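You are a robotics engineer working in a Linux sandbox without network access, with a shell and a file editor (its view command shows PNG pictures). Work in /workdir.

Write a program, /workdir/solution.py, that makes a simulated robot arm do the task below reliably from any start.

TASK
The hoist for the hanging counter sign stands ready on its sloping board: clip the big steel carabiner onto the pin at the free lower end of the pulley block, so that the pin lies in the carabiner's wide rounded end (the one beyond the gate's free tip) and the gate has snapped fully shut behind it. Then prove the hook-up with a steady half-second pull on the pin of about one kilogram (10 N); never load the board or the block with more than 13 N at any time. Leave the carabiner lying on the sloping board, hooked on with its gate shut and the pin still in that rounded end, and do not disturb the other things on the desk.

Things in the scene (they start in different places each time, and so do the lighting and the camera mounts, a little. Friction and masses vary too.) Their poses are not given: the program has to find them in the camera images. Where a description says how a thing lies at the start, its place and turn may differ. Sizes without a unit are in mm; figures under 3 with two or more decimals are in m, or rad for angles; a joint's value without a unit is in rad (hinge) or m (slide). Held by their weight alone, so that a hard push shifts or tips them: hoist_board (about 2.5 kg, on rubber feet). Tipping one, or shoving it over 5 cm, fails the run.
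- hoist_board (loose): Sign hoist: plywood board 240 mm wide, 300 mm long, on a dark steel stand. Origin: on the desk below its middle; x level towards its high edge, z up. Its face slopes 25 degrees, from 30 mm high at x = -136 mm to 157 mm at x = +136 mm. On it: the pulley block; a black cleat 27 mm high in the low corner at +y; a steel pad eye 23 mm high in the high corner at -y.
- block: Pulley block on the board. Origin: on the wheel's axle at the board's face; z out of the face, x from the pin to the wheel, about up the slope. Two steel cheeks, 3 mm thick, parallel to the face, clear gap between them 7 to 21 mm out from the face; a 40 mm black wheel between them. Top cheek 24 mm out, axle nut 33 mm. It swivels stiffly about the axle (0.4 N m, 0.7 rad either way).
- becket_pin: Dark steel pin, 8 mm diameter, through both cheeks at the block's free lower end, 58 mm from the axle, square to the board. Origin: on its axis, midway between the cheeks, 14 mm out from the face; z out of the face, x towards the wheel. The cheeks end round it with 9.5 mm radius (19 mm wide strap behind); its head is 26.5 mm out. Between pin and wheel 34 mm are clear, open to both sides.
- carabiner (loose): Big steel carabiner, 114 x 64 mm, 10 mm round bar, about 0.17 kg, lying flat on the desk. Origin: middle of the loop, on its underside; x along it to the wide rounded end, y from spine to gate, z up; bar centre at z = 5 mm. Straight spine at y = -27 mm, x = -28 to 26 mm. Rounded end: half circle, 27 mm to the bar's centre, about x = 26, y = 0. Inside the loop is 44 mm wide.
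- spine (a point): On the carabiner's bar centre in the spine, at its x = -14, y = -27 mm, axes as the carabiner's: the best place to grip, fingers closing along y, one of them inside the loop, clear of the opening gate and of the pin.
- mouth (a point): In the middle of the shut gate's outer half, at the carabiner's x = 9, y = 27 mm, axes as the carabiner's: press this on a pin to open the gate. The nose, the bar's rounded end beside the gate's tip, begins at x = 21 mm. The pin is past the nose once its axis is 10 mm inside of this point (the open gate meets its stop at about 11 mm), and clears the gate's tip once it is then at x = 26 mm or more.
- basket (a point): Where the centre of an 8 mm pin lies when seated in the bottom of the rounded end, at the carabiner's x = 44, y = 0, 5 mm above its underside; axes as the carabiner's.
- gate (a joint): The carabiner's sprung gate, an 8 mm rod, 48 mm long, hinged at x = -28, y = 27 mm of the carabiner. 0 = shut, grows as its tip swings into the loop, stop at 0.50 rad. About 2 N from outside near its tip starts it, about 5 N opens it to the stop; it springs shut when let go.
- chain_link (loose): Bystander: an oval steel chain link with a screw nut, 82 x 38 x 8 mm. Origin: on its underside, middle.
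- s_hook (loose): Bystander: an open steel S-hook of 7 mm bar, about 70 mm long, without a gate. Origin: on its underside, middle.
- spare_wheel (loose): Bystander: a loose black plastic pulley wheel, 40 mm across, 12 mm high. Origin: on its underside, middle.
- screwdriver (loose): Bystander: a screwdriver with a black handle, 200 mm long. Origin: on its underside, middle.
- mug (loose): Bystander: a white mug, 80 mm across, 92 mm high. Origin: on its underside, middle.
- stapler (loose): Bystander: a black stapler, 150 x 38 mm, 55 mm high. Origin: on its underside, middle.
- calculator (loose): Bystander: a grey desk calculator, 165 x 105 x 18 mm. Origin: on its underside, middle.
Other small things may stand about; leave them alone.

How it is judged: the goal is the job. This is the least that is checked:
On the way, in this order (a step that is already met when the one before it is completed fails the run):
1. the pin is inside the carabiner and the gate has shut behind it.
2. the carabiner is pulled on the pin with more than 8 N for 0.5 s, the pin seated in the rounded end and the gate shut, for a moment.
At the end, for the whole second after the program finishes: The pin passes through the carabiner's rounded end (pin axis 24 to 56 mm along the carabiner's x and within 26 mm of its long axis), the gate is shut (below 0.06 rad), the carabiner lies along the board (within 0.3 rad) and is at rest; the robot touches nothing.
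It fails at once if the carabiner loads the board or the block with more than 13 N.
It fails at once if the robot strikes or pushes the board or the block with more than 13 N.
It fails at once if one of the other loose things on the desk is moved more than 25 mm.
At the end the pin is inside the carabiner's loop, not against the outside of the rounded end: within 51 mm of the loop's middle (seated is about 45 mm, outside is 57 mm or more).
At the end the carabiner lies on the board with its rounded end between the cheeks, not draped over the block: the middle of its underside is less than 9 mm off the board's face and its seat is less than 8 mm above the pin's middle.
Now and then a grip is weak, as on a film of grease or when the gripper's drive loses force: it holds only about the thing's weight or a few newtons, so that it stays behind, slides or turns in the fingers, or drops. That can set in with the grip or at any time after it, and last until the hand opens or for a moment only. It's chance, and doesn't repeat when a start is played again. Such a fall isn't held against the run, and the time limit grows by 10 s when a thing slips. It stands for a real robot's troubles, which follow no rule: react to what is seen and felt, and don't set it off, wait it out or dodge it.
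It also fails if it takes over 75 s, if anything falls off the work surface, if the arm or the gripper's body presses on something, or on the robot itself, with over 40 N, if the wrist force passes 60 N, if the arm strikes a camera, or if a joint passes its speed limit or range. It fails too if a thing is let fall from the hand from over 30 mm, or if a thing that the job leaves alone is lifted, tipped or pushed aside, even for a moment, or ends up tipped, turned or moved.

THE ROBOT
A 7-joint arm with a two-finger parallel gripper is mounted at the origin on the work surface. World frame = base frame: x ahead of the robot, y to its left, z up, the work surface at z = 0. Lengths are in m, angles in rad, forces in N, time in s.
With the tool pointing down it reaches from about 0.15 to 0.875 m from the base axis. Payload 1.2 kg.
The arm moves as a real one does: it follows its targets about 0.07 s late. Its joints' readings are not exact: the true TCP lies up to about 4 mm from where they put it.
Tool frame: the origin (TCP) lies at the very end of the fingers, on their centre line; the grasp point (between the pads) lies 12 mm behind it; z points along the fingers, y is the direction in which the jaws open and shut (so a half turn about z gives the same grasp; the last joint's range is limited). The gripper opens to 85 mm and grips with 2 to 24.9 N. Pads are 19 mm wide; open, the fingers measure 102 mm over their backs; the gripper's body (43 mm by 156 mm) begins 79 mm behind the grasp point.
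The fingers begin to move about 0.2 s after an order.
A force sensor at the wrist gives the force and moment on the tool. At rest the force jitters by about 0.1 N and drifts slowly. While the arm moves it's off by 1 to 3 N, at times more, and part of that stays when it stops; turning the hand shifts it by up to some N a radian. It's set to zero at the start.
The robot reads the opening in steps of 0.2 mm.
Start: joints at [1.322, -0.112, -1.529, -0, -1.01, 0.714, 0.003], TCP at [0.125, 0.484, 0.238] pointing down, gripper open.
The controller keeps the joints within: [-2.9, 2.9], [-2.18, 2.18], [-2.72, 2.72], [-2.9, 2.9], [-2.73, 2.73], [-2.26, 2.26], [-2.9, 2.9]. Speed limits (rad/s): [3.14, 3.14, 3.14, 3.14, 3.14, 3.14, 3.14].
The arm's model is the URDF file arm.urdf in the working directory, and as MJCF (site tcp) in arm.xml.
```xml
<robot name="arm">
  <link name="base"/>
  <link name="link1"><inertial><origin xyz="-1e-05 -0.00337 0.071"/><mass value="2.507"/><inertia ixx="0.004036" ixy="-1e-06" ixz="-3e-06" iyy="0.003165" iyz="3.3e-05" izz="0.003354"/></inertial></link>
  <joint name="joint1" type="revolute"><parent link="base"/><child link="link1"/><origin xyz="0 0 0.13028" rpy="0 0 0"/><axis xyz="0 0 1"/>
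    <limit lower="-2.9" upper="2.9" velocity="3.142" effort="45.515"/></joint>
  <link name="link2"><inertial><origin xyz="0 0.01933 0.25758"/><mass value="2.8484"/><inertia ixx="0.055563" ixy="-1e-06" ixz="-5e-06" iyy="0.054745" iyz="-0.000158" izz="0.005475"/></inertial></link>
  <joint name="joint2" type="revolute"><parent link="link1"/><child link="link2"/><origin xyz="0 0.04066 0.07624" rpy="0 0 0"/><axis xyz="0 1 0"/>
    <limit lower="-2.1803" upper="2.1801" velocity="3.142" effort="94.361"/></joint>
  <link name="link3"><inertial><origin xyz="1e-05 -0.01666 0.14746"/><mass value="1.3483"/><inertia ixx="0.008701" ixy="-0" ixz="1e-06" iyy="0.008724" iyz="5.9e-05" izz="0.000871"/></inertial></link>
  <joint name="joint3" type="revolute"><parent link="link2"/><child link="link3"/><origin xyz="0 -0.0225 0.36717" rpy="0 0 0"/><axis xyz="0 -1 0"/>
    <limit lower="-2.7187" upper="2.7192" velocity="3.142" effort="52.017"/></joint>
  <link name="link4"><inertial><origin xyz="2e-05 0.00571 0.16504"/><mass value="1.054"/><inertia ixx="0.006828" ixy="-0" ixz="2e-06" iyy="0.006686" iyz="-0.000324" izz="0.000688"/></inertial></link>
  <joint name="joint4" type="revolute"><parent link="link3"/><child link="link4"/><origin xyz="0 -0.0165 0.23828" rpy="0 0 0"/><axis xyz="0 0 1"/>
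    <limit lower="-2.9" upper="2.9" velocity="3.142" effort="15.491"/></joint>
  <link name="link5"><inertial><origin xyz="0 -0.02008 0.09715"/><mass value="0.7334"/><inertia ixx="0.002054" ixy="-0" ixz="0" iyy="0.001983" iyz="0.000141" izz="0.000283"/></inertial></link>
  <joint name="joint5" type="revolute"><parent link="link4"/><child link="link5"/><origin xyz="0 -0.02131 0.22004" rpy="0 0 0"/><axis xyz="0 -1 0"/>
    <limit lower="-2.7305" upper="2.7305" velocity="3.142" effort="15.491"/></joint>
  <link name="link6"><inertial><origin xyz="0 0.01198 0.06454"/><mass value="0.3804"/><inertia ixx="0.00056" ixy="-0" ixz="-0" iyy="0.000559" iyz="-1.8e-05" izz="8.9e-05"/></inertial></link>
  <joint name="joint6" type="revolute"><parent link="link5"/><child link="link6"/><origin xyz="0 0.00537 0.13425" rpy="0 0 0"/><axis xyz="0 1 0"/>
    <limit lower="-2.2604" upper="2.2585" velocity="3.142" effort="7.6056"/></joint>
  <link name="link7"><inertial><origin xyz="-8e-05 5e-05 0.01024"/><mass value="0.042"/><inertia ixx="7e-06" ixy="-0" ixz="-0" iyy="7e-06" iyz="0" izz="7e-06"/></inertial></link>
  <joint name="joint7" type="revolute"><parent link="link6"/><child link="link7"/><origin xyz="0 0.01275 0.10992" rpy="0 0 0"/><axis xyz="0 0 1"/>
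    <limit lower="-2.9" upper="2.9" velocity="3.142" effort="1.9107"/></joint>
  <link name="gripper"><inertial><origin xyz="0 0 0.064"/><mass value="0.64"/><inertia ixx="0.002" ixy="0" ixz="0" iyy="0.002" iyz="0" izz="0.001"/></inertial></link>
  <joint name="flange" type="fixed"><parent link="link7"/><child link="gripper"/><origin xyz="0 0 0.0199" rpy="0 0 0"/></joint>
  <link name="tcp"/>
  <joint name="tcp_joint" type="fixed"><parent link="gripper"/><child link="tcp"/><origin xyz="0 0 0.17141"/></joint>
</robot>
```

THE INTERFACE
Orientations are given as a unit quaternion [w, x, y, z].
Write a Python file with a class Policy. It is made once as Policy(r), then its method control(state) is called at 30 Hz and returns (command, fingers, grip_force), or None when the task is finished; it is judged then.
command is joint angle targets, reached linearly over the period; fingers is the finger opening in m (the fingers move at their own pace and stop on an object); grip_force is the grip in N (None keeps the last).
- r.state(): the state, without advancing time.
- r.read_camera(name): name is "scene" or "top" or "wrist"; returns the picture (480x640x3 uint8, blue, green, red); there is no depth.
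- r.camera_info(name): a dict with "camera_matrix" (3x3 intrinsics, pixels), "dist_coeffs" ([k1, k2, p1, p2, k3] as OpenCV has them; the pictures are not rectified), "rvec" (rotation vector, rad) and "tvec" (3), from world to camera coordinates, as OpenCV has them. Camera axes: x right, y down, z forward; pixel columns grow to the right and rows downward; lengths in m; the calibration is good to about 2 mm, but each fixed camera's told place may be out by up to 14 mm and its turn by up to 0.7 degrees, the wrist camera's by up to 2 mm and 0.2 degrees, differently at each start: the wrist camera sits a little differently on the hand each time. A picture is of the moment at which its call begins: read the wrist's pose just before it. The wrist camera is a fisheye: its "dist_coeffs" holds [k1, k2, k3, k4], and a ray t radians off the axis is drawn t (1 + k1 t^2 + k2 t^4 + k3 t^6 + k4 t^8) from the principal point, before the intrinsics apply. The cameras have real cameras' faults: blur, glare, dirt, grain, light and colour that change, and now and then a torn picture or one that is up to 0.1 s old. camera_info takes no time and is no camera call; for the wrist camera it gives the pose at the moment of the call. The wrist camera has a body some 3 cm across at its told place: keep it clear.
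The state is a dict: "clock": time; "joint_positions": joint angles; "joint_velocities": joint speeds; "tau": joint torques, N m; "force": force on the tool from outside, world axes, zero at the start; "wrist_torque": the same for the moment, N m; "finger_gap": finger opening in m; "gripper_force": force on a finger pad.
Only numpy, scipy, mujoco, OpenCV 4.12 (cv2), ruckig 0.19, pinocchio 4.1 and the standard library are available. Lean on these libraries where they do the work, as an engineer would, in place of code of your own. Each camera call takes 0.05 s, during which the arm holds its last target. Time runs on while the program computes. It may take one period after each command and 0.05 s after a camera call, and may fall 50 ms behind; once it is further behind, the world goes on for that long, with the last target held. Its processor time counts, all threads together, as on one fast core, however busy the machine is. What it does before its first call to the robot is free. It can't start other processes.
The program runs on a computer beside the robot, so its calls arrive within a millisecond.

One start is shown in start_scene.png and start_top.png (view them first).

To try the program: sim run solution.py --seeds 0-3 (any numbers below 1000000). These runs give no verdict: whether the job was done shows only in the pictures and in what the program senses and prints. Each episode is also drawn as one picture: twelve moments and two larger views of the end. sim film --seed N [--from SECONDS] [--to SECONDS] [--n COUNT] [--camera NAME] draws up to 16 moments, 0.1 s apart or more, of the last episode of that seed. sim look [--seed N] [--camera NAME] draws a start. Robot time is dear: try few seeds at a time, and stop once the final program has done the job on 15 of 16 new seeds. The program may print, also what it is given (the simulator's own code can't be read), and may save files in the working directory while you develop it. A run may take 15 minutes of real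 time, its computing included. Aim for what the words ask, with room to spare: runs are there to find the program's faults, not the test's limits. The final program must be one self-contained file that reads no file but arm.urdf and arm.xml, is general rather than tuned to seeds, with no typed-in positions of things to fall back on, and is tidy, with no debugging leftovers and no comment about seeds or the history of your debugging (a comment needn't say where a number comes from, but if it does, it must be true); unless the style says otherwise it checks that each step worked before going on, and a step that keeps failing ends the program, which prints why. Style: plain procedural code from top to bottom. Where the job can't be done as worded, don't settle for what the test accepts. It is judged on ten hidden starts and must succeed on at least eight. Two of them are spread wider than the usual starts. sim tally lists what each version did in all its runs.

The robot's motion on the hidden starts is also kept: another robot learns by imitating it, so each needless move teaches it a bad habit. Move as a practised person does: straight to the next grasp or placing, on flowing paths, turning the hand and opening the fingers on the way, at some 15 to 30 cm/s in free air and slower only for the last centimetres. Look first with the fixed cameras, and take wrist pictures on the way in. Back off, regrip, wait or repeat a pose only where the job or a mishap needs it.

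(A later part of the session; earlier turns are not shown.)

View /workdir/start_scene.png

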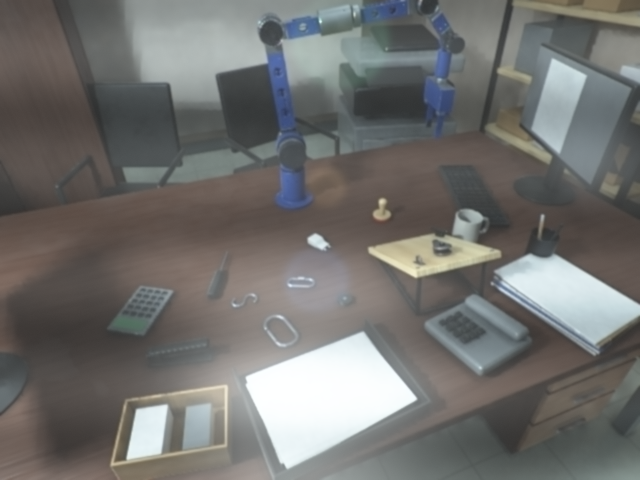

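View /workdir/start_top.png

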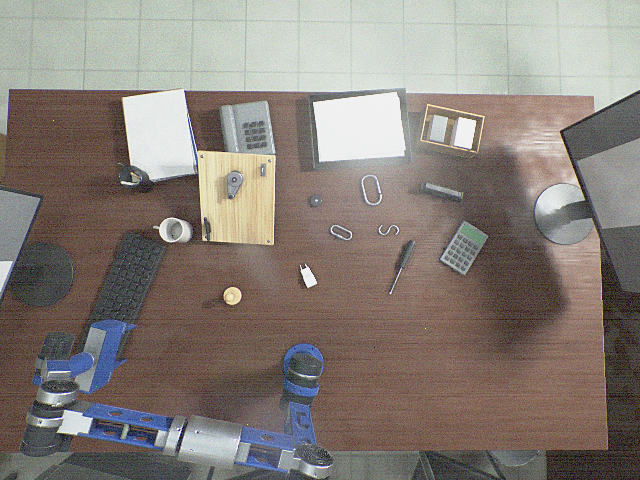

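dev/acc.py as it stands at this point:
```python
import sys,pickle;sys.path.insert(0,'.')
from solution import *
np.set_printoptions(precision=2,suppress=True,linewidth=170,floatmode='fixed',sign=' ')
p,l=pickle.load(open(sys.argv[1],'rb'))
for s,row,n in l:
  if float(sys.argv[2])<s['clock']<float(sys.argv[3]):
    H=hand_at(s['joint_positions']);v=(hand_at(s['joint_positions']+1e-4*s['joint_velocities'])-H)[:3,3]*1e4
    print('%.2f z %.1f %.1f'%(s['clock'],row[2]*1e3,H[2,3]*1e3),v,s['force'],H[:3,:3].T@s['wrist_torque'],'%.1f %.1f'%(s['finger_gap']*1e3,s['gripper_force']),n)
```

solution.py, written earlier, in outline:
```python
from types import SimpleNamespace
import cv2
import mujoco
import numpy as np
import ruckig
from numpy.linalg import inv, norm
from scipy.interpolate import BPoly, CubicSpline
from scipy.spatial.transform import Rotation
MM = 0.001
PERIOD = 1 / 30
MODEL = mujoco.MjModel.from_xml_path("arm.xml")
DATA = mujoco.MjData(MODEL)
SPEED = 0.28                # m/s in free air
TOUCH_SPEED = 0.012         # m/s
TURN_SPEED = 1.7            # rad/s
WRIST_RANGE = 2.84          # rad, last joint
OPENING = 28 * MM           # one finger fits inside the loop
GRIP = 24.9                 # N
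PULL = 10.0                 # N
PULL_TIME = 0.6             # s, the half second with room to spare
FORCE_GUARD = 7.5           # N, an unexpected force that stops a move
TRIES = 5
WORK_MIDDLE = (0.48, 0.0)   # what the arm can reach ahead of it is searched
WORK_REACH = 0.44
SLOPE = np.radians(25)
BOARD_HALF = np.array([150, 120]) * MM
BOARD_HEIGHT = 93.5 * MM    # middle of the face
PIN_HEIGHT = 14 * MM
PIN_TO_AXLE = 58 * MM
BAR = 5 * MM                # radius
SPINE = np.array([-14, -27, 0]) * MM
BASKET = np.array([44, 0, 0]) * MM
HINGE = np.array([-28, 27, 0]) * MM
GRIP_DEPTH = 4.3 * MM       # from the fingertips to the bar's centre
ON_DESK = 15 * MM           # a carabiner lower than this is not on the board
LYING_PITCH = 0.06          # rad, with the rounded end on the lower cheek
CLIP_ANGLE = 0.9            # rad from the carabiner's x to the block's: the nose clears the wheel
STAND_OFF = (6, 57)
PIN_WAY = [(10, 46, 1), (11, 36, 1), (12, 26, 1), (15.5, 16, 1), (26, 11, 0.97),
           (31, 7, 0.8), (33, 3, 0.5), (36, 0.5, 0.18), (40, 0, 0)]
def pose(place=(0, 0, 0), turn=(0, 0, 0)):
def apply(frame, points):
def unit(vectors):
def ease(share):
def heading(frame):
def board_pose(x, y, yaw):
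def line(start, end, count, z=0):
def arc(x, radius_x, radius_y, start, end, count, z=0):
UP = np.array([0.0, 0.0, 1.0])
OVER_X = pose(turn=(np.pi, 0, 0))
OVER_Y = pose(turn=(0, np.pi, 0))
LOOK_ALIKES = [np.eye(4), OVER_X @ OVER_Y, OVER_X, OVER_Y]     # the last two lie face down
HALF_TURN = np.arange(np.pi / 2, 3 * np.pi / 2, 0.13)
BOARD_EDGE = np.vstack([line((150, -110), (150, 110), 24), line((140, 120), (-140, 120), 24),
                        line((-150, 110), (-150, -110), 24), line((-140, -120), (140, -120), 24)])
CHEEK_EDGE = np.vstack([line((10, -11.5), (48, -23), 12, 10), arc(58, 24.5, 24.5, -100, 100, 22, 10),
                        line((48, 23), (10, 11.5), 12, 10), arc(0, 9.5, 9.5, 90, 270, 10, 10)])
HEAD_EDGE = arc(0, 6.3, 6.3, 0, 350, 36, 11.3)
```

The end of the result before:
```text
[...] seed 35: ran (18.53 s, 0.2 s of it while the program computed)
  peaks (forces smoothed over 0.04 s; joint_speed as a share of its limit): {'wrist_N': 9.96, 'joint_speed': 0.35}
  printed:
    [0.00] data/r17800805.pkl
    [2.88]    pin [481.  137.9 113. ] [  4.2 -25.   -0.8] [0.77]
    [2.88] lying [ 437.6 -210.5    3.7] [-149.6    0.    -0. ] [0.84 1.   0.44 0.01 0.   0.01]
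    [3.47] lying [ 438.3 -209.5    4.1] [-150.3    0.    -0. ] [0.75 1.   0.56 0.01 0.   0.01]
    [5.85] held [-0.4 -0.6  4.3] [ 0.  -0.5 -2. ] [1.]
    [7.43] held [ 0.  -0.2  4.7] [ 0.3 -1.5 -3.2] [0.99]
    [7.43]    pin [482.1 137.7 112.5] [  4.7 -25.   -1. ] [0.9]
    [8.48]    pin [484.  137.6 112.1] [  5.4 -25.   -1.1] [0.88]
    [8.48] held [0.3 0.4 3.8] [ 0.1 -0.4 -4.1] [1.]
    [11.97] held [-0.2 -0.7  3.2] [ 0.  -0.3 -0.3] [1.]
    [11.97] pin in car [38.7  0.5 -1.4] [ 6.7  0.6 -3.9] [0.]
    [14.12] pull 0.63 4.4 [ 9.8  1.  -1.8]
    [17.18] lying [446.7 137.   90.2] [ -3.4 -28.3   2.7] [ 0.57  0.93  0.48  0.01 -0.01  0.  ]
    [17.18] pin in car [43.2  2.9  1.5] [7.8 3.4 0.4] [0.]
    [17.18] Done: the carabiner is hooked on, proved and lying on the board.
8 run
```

```bash
cd /workdir; grep -A14 'seed 25: ' o.txt | grep -e board; python3 dev/acc.py data/r17703745.pkl 8.1 9.1| cut -c1-130; python3 dev/acc.py data/r17703677.pkl 4.7 5.7| cut -c1-110;  python3 dev/acc.py data/r17703677.pkl 10.3 11.1| cut -c1-110; python3 dev/acc.py data/r17732242.pkl 6 7| cut -c1-110;python3 - <<'E'
import pickle,cv2,numpy as np
p,l=pickle.load(open('data/r17703745.pkl','rb'))
print([x[1]['clock'] for x in p])
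for s,r,n in l[-25::3]:print(s['clock'],r.round(3),s['joint_positions'].round(2))
cv2.imwrite('m.png',cv2.resize(np.hstack([p[1][3],p[-1][3]]),None,fx=1.5,fy=1.5))
E
```

View /workdir/m.png

```text
    [0.00] top board [606.  204.   93.5] [ -6.3 -25.    0. ] [0.85]
    [3.19] board [624.1 245.9  93. ] [ -5.9 -25.    1.1] [0.35]
    [8.18] board [632.2 201.2  98.4] [ -5.2 -25.   -0.4] [0.41]
8.11 z 129.3 138.3 [ 0.05  0.20 -0.03] [ 0.34  1.31 -0.78] [-0.34  0.27  0.00] 9.2 24.9 carry
8.14 z 128.1 137.2 [ 0.04  0.17 -0.04] [ 0.58  0.28 -1.36] [-0.30  0.13  0.01] 9.2 24.9 carry
8.18 z 126.8 135.8 [ 0.04  0.17 -0.05] [ 0.14 -0.41 -1.28] [-0.32  0.12  0.01] 9.2 24.9 carry
8.26 z 125.3 133.0 [ 0.03  0.03 -0.01] [-0.49  1.68 -1.35] [-0.31  0.39  0.01] 9.2 24.9 carry
8.29 z 123.7 132.3 [ 0.06  0.04 -0.04] [-0.57 -0.92 -0.50] [-0.38  0.07  0.00] 9.2 24.9 carry
8.32 z 121.9 130.8 [ 0.07  0.05 -0.05] [ 0.30  0.10 -1.06] [-0.35  0.15  0.01] 9.2 24.9 carry
8.36 z 119.9 129.1 [ 0.03  0.14 -0.06] [ 0.79 -3.30 -1.74] [-0.37 -0.20 -0.02] 9.2 24.9 carry
8.39 z 117.6 127.2 [ 0.05  0.17 -0.06] [-0.45 -0.10 -2.21] [-0.33  0.17  0.00] 9.2 24.9 carry
8.43 z 125.6 125.6 [ 0.02  0.04 -0.02] [-4.99 -3.42 11.25] [-0.84 -0.60  0.18] 9.2 31.2 carry/give_way
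8.46 z 126.0 125.3 [ 0.00  0.02  0.00] [ -9.85 -10.22  18.12] [-1.69 -1.70  0.14] 9.2 31.3 carry/give_way
4.72 z 1.2 0.5 [-0.00  0.00 -0.00] [ 1.17  0.78  5.79] [-0.04  0.09 -0.01] 28.0 2.9 grip
4.75 z 1.2 0.5 [ 0.00  0.00  0.00] [ 1.14  0.81  5.78] [-0.06  0.09 -0.03] 28.0 2.9 grip
4.78 z 1.2 0.5 [-0.00  0.00 -0.00] [ 1.07  0.91  6.10] [-0.06  0.10 -0.03] 28.0 2.9 grip
4.82 z 1.2 0.5 [ 0.01 -0.00  0.00] [ 2.20 -0.68  5.25] [ 0.05 -0.06 -0.03] 26.6 2.5 grip
4.85 z 1.2 0.5 [ 0.00 -0.01 -0.00] [ 1.58  0.36  6.06] [-0.07  0.06 -0.03] 23.7 3.0 grip
4.88 z 1.2 0.5 [-0.00 -0.00 -0.00] [ 1.59  0.61  5.58] [-0.06  0.06 -0.04] 20.1 2.7 grip
4.92 z 1.2 0.5 [-0.00  0.00 -0.00] [ 1.36  0.12  5.97] [-0.01  0.01 -0.03] 16.0 2.9 grip
4.95 z 1.2 0.5 [-0.00  0.00 -0.00] [ 1.60  0.09  5.88] [ 0.01 -0.01 -0.03] 11.8 2.9 grip
4.98 z 1.2 0.5 [ 0.00 -0.00  0.00] [ 1.39  0.58  5.48] [-0.08  0.08 -0.03] 9.2 25.6 grip
5.02 z 1.2 0.5 [-0.00  0.00  0.00] [ 1.36 -0.38  6.43] [ 0.07 -0.04 -0.03] 9.2 26.4 grip
5.05 z 1.2 0.5 [-0.00 -0.00 -0.00] [ 1.41 -0.29  6.05] [ 0.02 -0.01 -0.03] 9.2 26.2 carry
5.08 z 1.3 0.5 [ 0.00 -0.00  0.00] [ 1.42  0.10  5.72] [-0.01  0.02 -0.03] 9.2 26.1 carry
5.12 z 1.6 0.5 [ 0.00 -0.00  0.00] [ 1.62 -0.23  5.67] [ 0.01 -0.00 -0.03] 9.2 26.1 carry
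5.15 z 2.2 0.5 [ 0.00  0.00  0.00] [ 1.69 -0.10  5.70] [-0.01  0.00 -0.02] 9.2 26.1 carry
5.18 z 3.2 0.5 [ 0.00  0.00  0.00] [ 1.51 -0.07  5.55] [ 0.00  0.01 -0.03] 9.4 18.0 carry
5.22 z 4.7 0.5 [ 0.00 -0.00  0.00] [ 1.45 -0.29  4.64] [ 0.00  0.01 -0.03] 9.6 14.3 carry
5.25 z 6.6 0.5 [-0.01 -0.00  0.00] [ 2.40 -0.02  1.08] [ 0.07  0.10 -0.01] 9.6 12.5 carry
5.28 z 9.0 0.6 [-0.06 -0.01  0.01] [ 2.26 -0.25 -1.08] [ 0.08  0.09 -0.01] 9.6 12.8 carry
5.37 z 11.8 1.7 [-0.03 -0.00  0.01] [ 0.87 -0.58 -1.30] [-0.00 -0.03 -0.03] 9.6 13.3 carry
5.40 z 15.2 2.6 [ 0.00 -0.00  0.04] [ 1.12 -0.43 -1.94] [ 0.03 -0.02 -0.02] 9.6 13.4 carry
5.43 z 18.8 4.6 [ 0.01 -0.00  0.08] [ 1.23  0.22 -1.85] [ 0.02 -0.00 -0.04] 9.6 13.4 carry
5.47 z 22.7 7.8 [ 0.02 -0.00  0.11] [ 0.73 -0.02 -1.29] [ 0.02 -0.02 -0.03] 9.6 13.4 carry
5.50 z 27.0 11.6 [ 0.03 -0.00  0.12] [ 1.27 -0.16 -1.30] [ 0.03 -0.03 -0.03] 9.6 13.4 carry
5.53 z 31.3 16.0 [ 0.03 -0.01  0.14] [ 0.91 -0.26 -0.74] [ 0.03 -0.01 -0.03] 9.6 13.4 carry
5.57 z 36.2 20.6 [ 0.04 -0.01  0.14] [ 1.34 -0.04 -1.13] [ 0.03 -0.01 -0.04] 9.6 13.4 carry
5.65 z 41.2 30.8 [ 0.03 -0.01  0.07] [ 1.26 -0.43  1.11] [ 0.03 -0.01 -0.04] 5.5 0.0 carry
5.68 z 45.8 33.2 [ 0.00 -0.01  0.09] [ 1.81  0.55 -0.84] [ 0.03  0.07 -0.03] 2.8 0.0 carry/brake
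10.32 z 1.2 0.5 [-0.00  0.00 -0.00] [ 1.65 -0.25  5.95] [ 0.00  0.02 -0.03] 16.0 2.9 grip
10.35 z 1.2 0.5 [-0.00  0.00 -0.00] [ 1.66 -0.23  5.94] [ 0.01 -0.00 -0.03] 11.8 2.9 grip
10.38 z 1.2 0.5 [ 0.00 -0.00  0.00] [ 1.44  0.07  6.69] [-0.05  0.07 -0.04] 9.2 25.5 grip
10.42 z 1.2 0.5 [-0.00 -0.00 -0.00] [ 1.57 -0.32  6.99] [ 0.05 -0.02 -0.04] 9.2 26.4 grip
10.45 z 1.2 0.5 [ 0.00  0.00  0.00] [ 1.68 -0.18  6.13] [ 0.02  0.01 -0.04] 9.2 26.0 carry
10.48 z 1.3 0.5 [-0.00 -0.00 -0.00] [ 1.65 -0.02  5.93] [ 0.01  0.01 -0.03] 9.2 26.0 carry
10.52 z 1.6 0.5 [-0.00  0.00  0.00] [ 1.72 -0.16  6.00] [ 0.00  0.02 -0.03] 9.2 26.0 carry
10.55 z 2.2 0.5 [ 0.00 -0.00  0.00] [ 1.74 -0.20  6.03] [ 0.02  0.01 -0.04] 9.2 26.0 carry
10.58 z 3.2 0.5 [-0.00 -0.00 -0.00] [ 1.79 -0.22  5.84] [ 0.01  0.01 -0.03] 9.2 27.5 carry
10.62 z 4.6 0.5 [ 0.00  0.00 -0.00] [ 1.75 -0.23  4.55] [ 0.00  0.01 -0.03] 9.2 27.0 carry
10.65 z 6.5 0.5 [-0.01  0.00  0.00] [ 2.48 -0.07  1.43] [ 0.07  0.09 -0.04] 9.2 26.0 carry
10.68 z 8.8 0.6 [-0.06 -0.01  0.01] [ 2.77  0.27 -1.24] [ 0.08  0.11  0.01] 9.2 24.9 carry
10.72 z 11.6 0.9 [-0.07 -0.01  0.02] [ 2.04 -0.37 -1.34] [ 0.01  0.04 -0.04] 9.2 24.9 carry
10.75 z 15.0 2.0 [-0.06 -0.01  0.05] [ 1.62 -0.34 -1.73] [ 0.00  0.02 -0.01] 9.2 24.9 carry
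10.78 z 18.5 4.0 [-0.03 -0.01  0.07] [ 1.25  0.09 -1.96] [-0.01 -0.04 -0.04] 9.2 24.9 carry
10.82 z 22.4 6.8 [ 0.02  0.00  0.10] [ 0.97 -0.33 -2.15] [-0.03 -0.05 -0.04] 9.2 24.9 carry
10.85 z 26.6 10.4 [ 0.04  0.00  0.12] [ 0.95  0.18 -1.86] [ 0.01 -0.01 -0.03] 9.2 24.9 carry
10.88 z 30.9 14.8 [ 0.04  0.00  0.13] [ 1.60 -0.50 -1.29] [ 0.01  0.00 -0.03] 9.2 24.9 carry
10.92 z 35.7 19.4 [ 0.04  0.00  0.14] [ 1.43  0.32 -1.81] [ 0.01 -0.00 -0.03] 9.2 24.9 carry
10.95 z 40.7 24.2 [ 0.04  0.00  0.15] [ 1.64 -0.48 -2.02] [ 0.02  0.01 -0.03] 9.2 24.9 carry
11.03 z 46.0 34.8 [ 0.03  0.00  0.07] [ 1.99 -0.85 -0.75] [ 0.03 -0.01 -0.03] 9.1 24.9 carry
11.07 z 50.9 37.5 [-0.03 -0.01  0.10] [ 1.70  0.28 -1.04] [ 0.01  0.06 -0.02] 6.0 0.0 carry/brake
6.03 z 1.2 0.5 [ 0.00  0.00 -0.00] [-0.36 -2.02  4.39] [ 0.05 -0.01 -0.04] 9.2 25.2 grip
6.07 z 1.2 0.5 [ 0.00 -0.00  0.00] [-0.02 -1.85  4.89] [ 0.03  0.01 -0.03] 9.2 25.1 grip
6.10 z 1.2 0.5 [ 0.00  0.00 -0.00] [ 0.04 -1.74  5.17] [ 0.01  0.01 -0.03] 9.2 25.3 carry
6.13 z 1.3 0.5 [-0.00 -0.00 -0.00] [-0.11 -1.94  5.25] [ 0.03  0.01 -0.03] 9.2 25.3 carry
6.17 z 1.6 0.5 [-0.00 -0.00 -0.00] [-0.08 -1.80  5.28] [ 0.01  0.01 -0.03] 9.2 25.3 carry
6.20 z 2.2 0.5 [ 0.00 -0.00  0.00] [-0.05 -1.90  5.22] [ 0.03  0.02 -0.03] 9.2 25.3 carry
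6.23 z 3.1 0.5 [ 0.00  0.00  0.00] [ 0.01 -1.66  5.49] [ 0.02  0.01 -0.03] 9.2 27.2 carry
6.27 z 4.4 0.5 [ 0.00  0.00  0.00] [-0.08 -1.92  4.59] [ 0.03  0.00 -0.02] 9.2 27.0 carry
6.30 z 6.2 0.5 [-0.00 -0.00  0.00] [-0.07 -2.08  2.93] [ 0.01  0.01 -0.02] 9.2 26.5 carry
6.33 z 8.5 0.5 [-0.02  0.02  0.00] [ 0.95 -2.59 -0.72] [ 0.06  0.13 -0.02] 9.2 24.9 carry
6.37 z 11.3 0.7 [-0.05  0.04  0.01] [ 0.70 -1.99 -1.33] [ 0.05  0.12  0.06] 9.2 24.9 carry
6.40 z 14.4 1.3 [-0.05  0.04  0.03] [ 0.14 -1.35 -1.88] [-0.01  0.03 -0.03] 9.2 24.9 carry
6.43 z 17.9 2.9 [-0.04  0.03  0.06] [-0.13 -1.66 -2.64] [ 0.02  0.02 -0.03] 9.2 24.9 carry
6.47 z 21.7 5.5 [-0.01  0.00  0.09] [-0.73 -0.95 -2.44] [-0.02 -0.07 -0.03] 9.2 24.9 carry
6.50 z 25.6 8.8 [ 0.02 -0.02  0.11] [-0.68 -1.35 -2.98] [-0.01 -0.03 -0.03] 9.2 24.9 carry
6.53 z 29.8 13.0 [ 0.03 -0.03  0.13] [-0.29 -1.33 -2.33] [ 0.02  0.00 -0.07] 9.2 24.9 carry
6.57 z 34.4 17.6 [ 0.03 -0.03  0.14] [-0.30 -1.61 -2.04] [ 0.03  0.01 -0.03] 9.2 24.9 carry
6.60 z 39.2 22.4 [ 0.03 -0.03  0.15] [-0.42 -2.19 -1.64] [ 0.03  0.05 -0.02] 9.2 24.9 carry
6.68 z 44.2 33.2 [ 0.02 -0.02  0.08] [-0.30 -1.90 -1.41] [ 0.02  0.00 -0.02] 9.2 24.9 carry
6.72 z 49.5 35.6 [-0.02  0.01  0.08] [ 1.26 -2.20 -2.90] [-0.01  0.21 -0.03] 9.2 24.9 carry
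6.75 z 55.0 38.9 [-0.05  0.05  0.12] [ 0.17 -1.85 -3.46] [ 0.05  0.09 -0.02] 9.2 24.9 carry
6.78 z 60.5 43.2 [-0.05  0.04  0.14] [-0.63 -2.68 -3.18] [ 0.08 -0.01 -0.02] 9.2 24.9 carry
6.82 z 65.8 48.4 [-0.02  0.07  0.17] [-0.18 -2.95 -2.71] [ 0.08 -0.01 -0.02] 9.2 24.9 carry
6.85 z 70.9 54.1 [ 0.02  0.07  0.17] [-0.48 -1.65 -2.13] [-0.05  0.00 -0.05] 9.2 24.9 carry
6.88 z 75.7 60.0 [ 0.03  0.07  0.19] [-0.03 -2.10 -2.61] [ 0.00  0.02 -0.03] 9.2 24.9 carry
6.92 z 80.1 66.6 [ 0.04  0.07  0.21] [-0.15 -2.30 -2.84] [-0.01  0.01 -0.03] 9.2 24.9 carry
6.95 z 84.1 73.3 [ 0.05  0.07  0.19] [-0.99 -2.81 -1.68] [ 0.02  0.00 -0.02] 9.2 24.9 carry
6.98 z 87.9 79.3 [ 0.02  0.11  0.17] [ 0.03 -2.59 -1.34] [ 0.06  0.12 -0.02] 9.2 24.9 carry
[0.0, 3.1917, 3.775, 6.1917, 8.175]
7.6083 [ 0.497  0.036  0.135 -0.03  -0.274 -1.746] [ 0.07 -0.37 -1.99 -0.05 -0.75  0.53 -1.22]
7.7083 [ 0.502  0.059  0.136 -0.033 -0.298 -1.653] [ 0.13 -0.37 -2.   -0.07 -0.73  0.52 -1.25]
7.8083 [ 0.507  0.081  0.135 -0.035 -0.321 -1.558] [ 0.19 -0.37 -2.   -0.09 -0.72  0.51 -1.28]
7.9083 [ 0.512  0.103  0.134 -0.038 -0.345 -1.463] [ 0.25 -0.37 -2.01 -0.12 -0.71  0.5  -1.31]
8.0083 [ 0.517  0.123  0.132 -0.041 -0.368 -1.373] [ 0.31 -0.36 -2.01 -0.15 -0.69  0.49 -1.33]
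8.1083 [ 0.521  0.142  0.129 -0.043 -0.388 -1.291] [ 0.36 -0.34 -2.01 -0.18 -0.67  0.47 -1.36]
8.2583 [ 0.526  0.158  0.125 -0.045 -0.407 -1.219] [ 0.42 -0.32 -2.01 -0.21 -0.66  0.46 -1.39]
8.3583 [ 0.532  0.171  0.12  -0.046 -0.424 -1.158] [ 0.44 -0.3  -2.01 -0.24 -0.64  0.45 -1.4 ]
8.4583 [ 0.529  0.165  0.126 -0.046 -0.43  -1.142] [ 0.48 -0.29 -2.01 -0.27 -0.63  0.45 -1.43]
```

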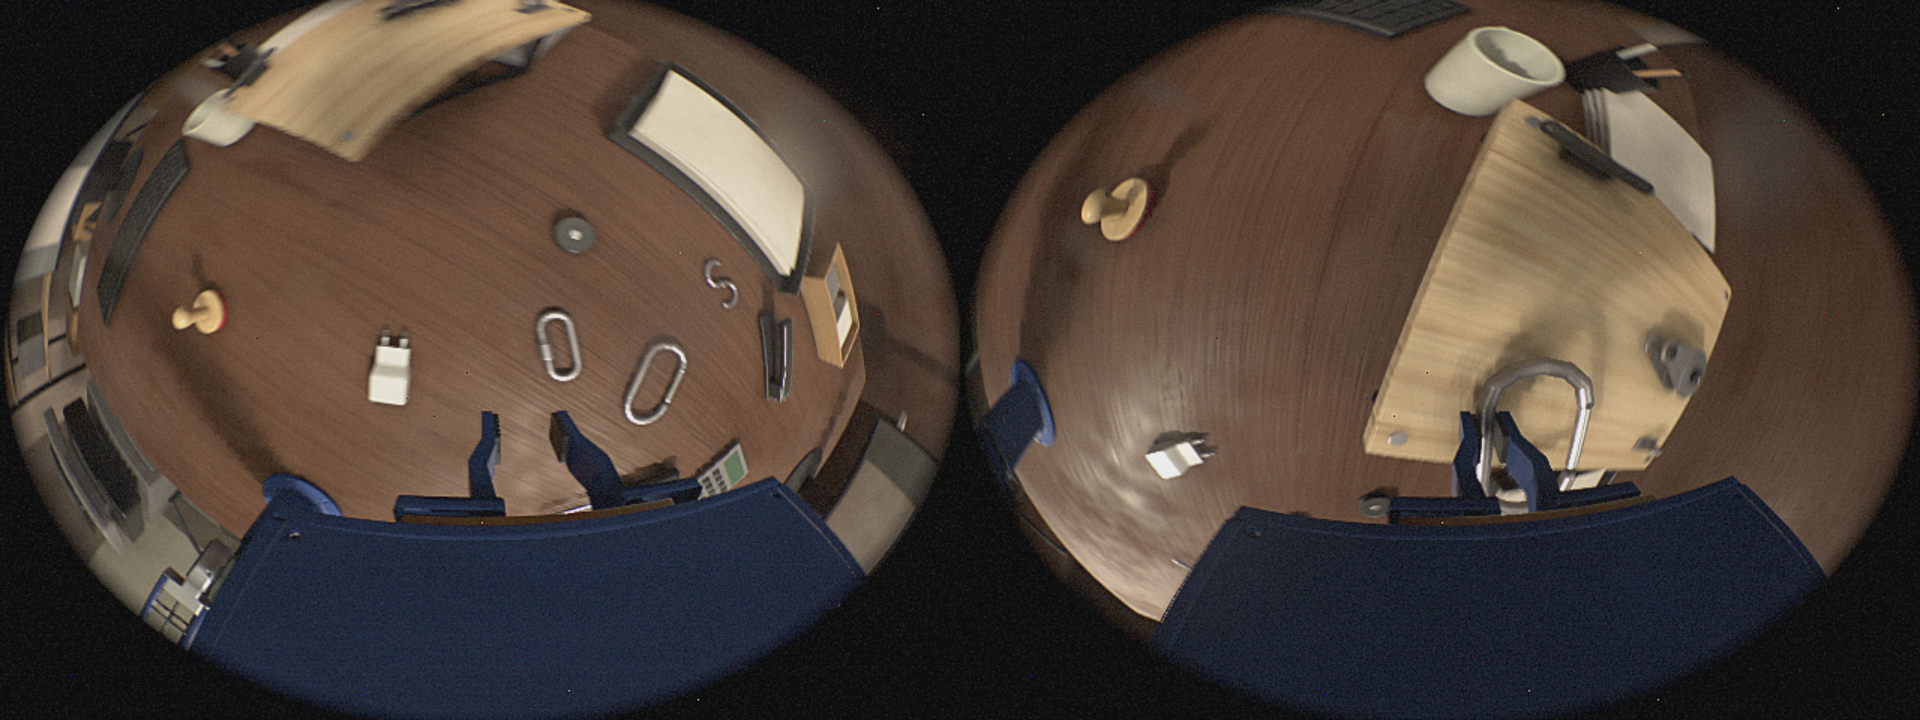

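```bash
cd /workdir; f=$(sim film --seed 25 --from 8.0 --to 9.0 --n 6 --camera wrist | grep -o '/workdir.*png'); g=$(sim film --seed 25 --from 8.0 --to 9.0 --n 6 --camera top | grep -o '/workdir.*png'); python3 - <<E
import cv2,numpy as np,pickle
from solution import *
cv2.imwrite('m.png',np.vstack([cv2.imread('$f'),cv2.imread('$g')]))
p,l=pickle.load(open('data/r17703745.pkl','rb'));n,s,i,im=p[0];v=make_view(im,i,np.eye(4),0)
show('toppin',search_pin(v,steel_on_board(v),board_pose(.606,.204,-.11)))
print(hand_at(l[-1][0]['joint_positions']))
E
```

View /workdir/m.png

```text
toppin [627.8 207.6 118.9] [-12.6 -24.9   2.7] []
[[ 0.36039757  0.83883011 -0.40801672  0.5295234 ]
 [-0.90658581  0.41795088  0.05847422  0.16583495]
 [ 0.21958088  0.3488282   0.91109995  0.125322  ]
 [ 0.          0.          0.          1.        ]]
```

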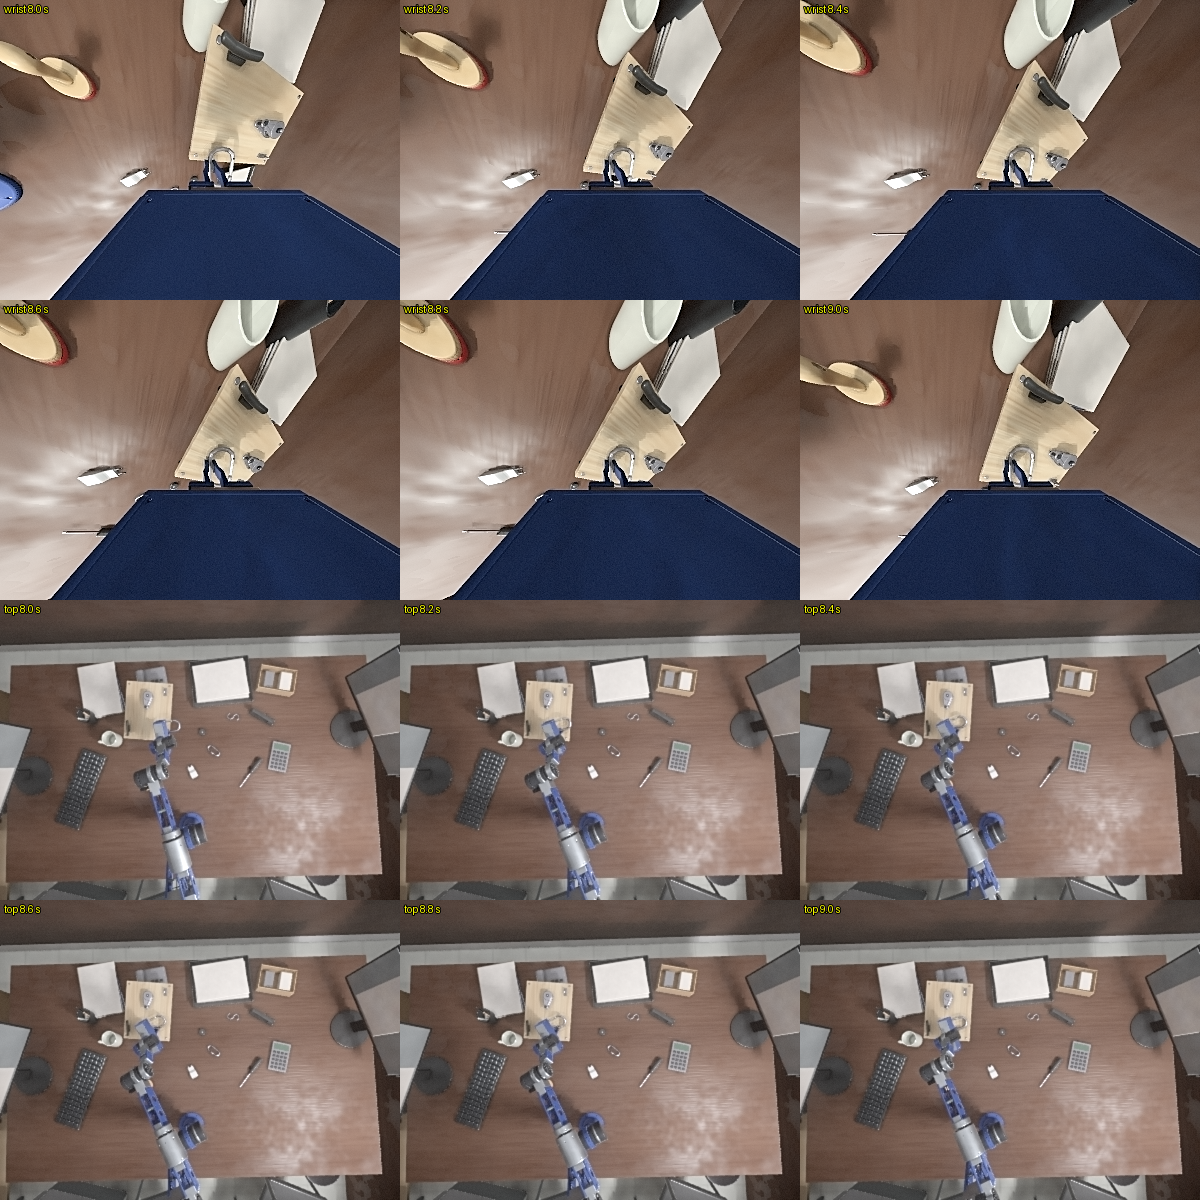

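```bash
cd /workdir; a=$(sim look --seed 25 | awk '{print $2}'); b=$(sim look --seed 7 | awk '{print $2}'); python3 - <<E
import cv2,numpy as np,pickle
from solution import *
from scipy.optimize import least_squares
cv2.imwrite('m.png',cv2.resize(np.hstack([cv2.imread(f)[150:400,300:600] for f in('$a','$b')]),None,fx=3,fy=3,interpolation=cv2.INTER_CUBIC))
p,l=pickle.load(open('data/r17703745.pkl','rb'));n,s,i,im=p[-1];v=make_view(im,i,hand_at(s['joint_positions']),.009)
uv=(np.array([(1515,100),(1731,292),(1648,470),(1372,452)])-(960,0))/1.5
C=np.array([(-.15,.12,0),(.15,.12,0),(.15,-.12,0),(-.15,-.12,0)]);B=board_pose(.6,.2,-.1)
o=least_squares(lambda x:(project(v,apply(B@pose(x[:3],x[3:]),C))-uv).ravel(),np.zeros(6));b=B@pose(o.x[:3],o.x[3:]);show('b',b,o.cost)
show('b',*fit_board(v,b,[.02]*3+[.1]*3,(8,4,3)))
E
```

View /workdir/m.png

```text
b [625.8 206.7 128.2] [-5.3 -5.4 -0.6] [4.23]
b [618.8 207.1 129. ] [-5.5 -5.1  0.1] [0.72]
```

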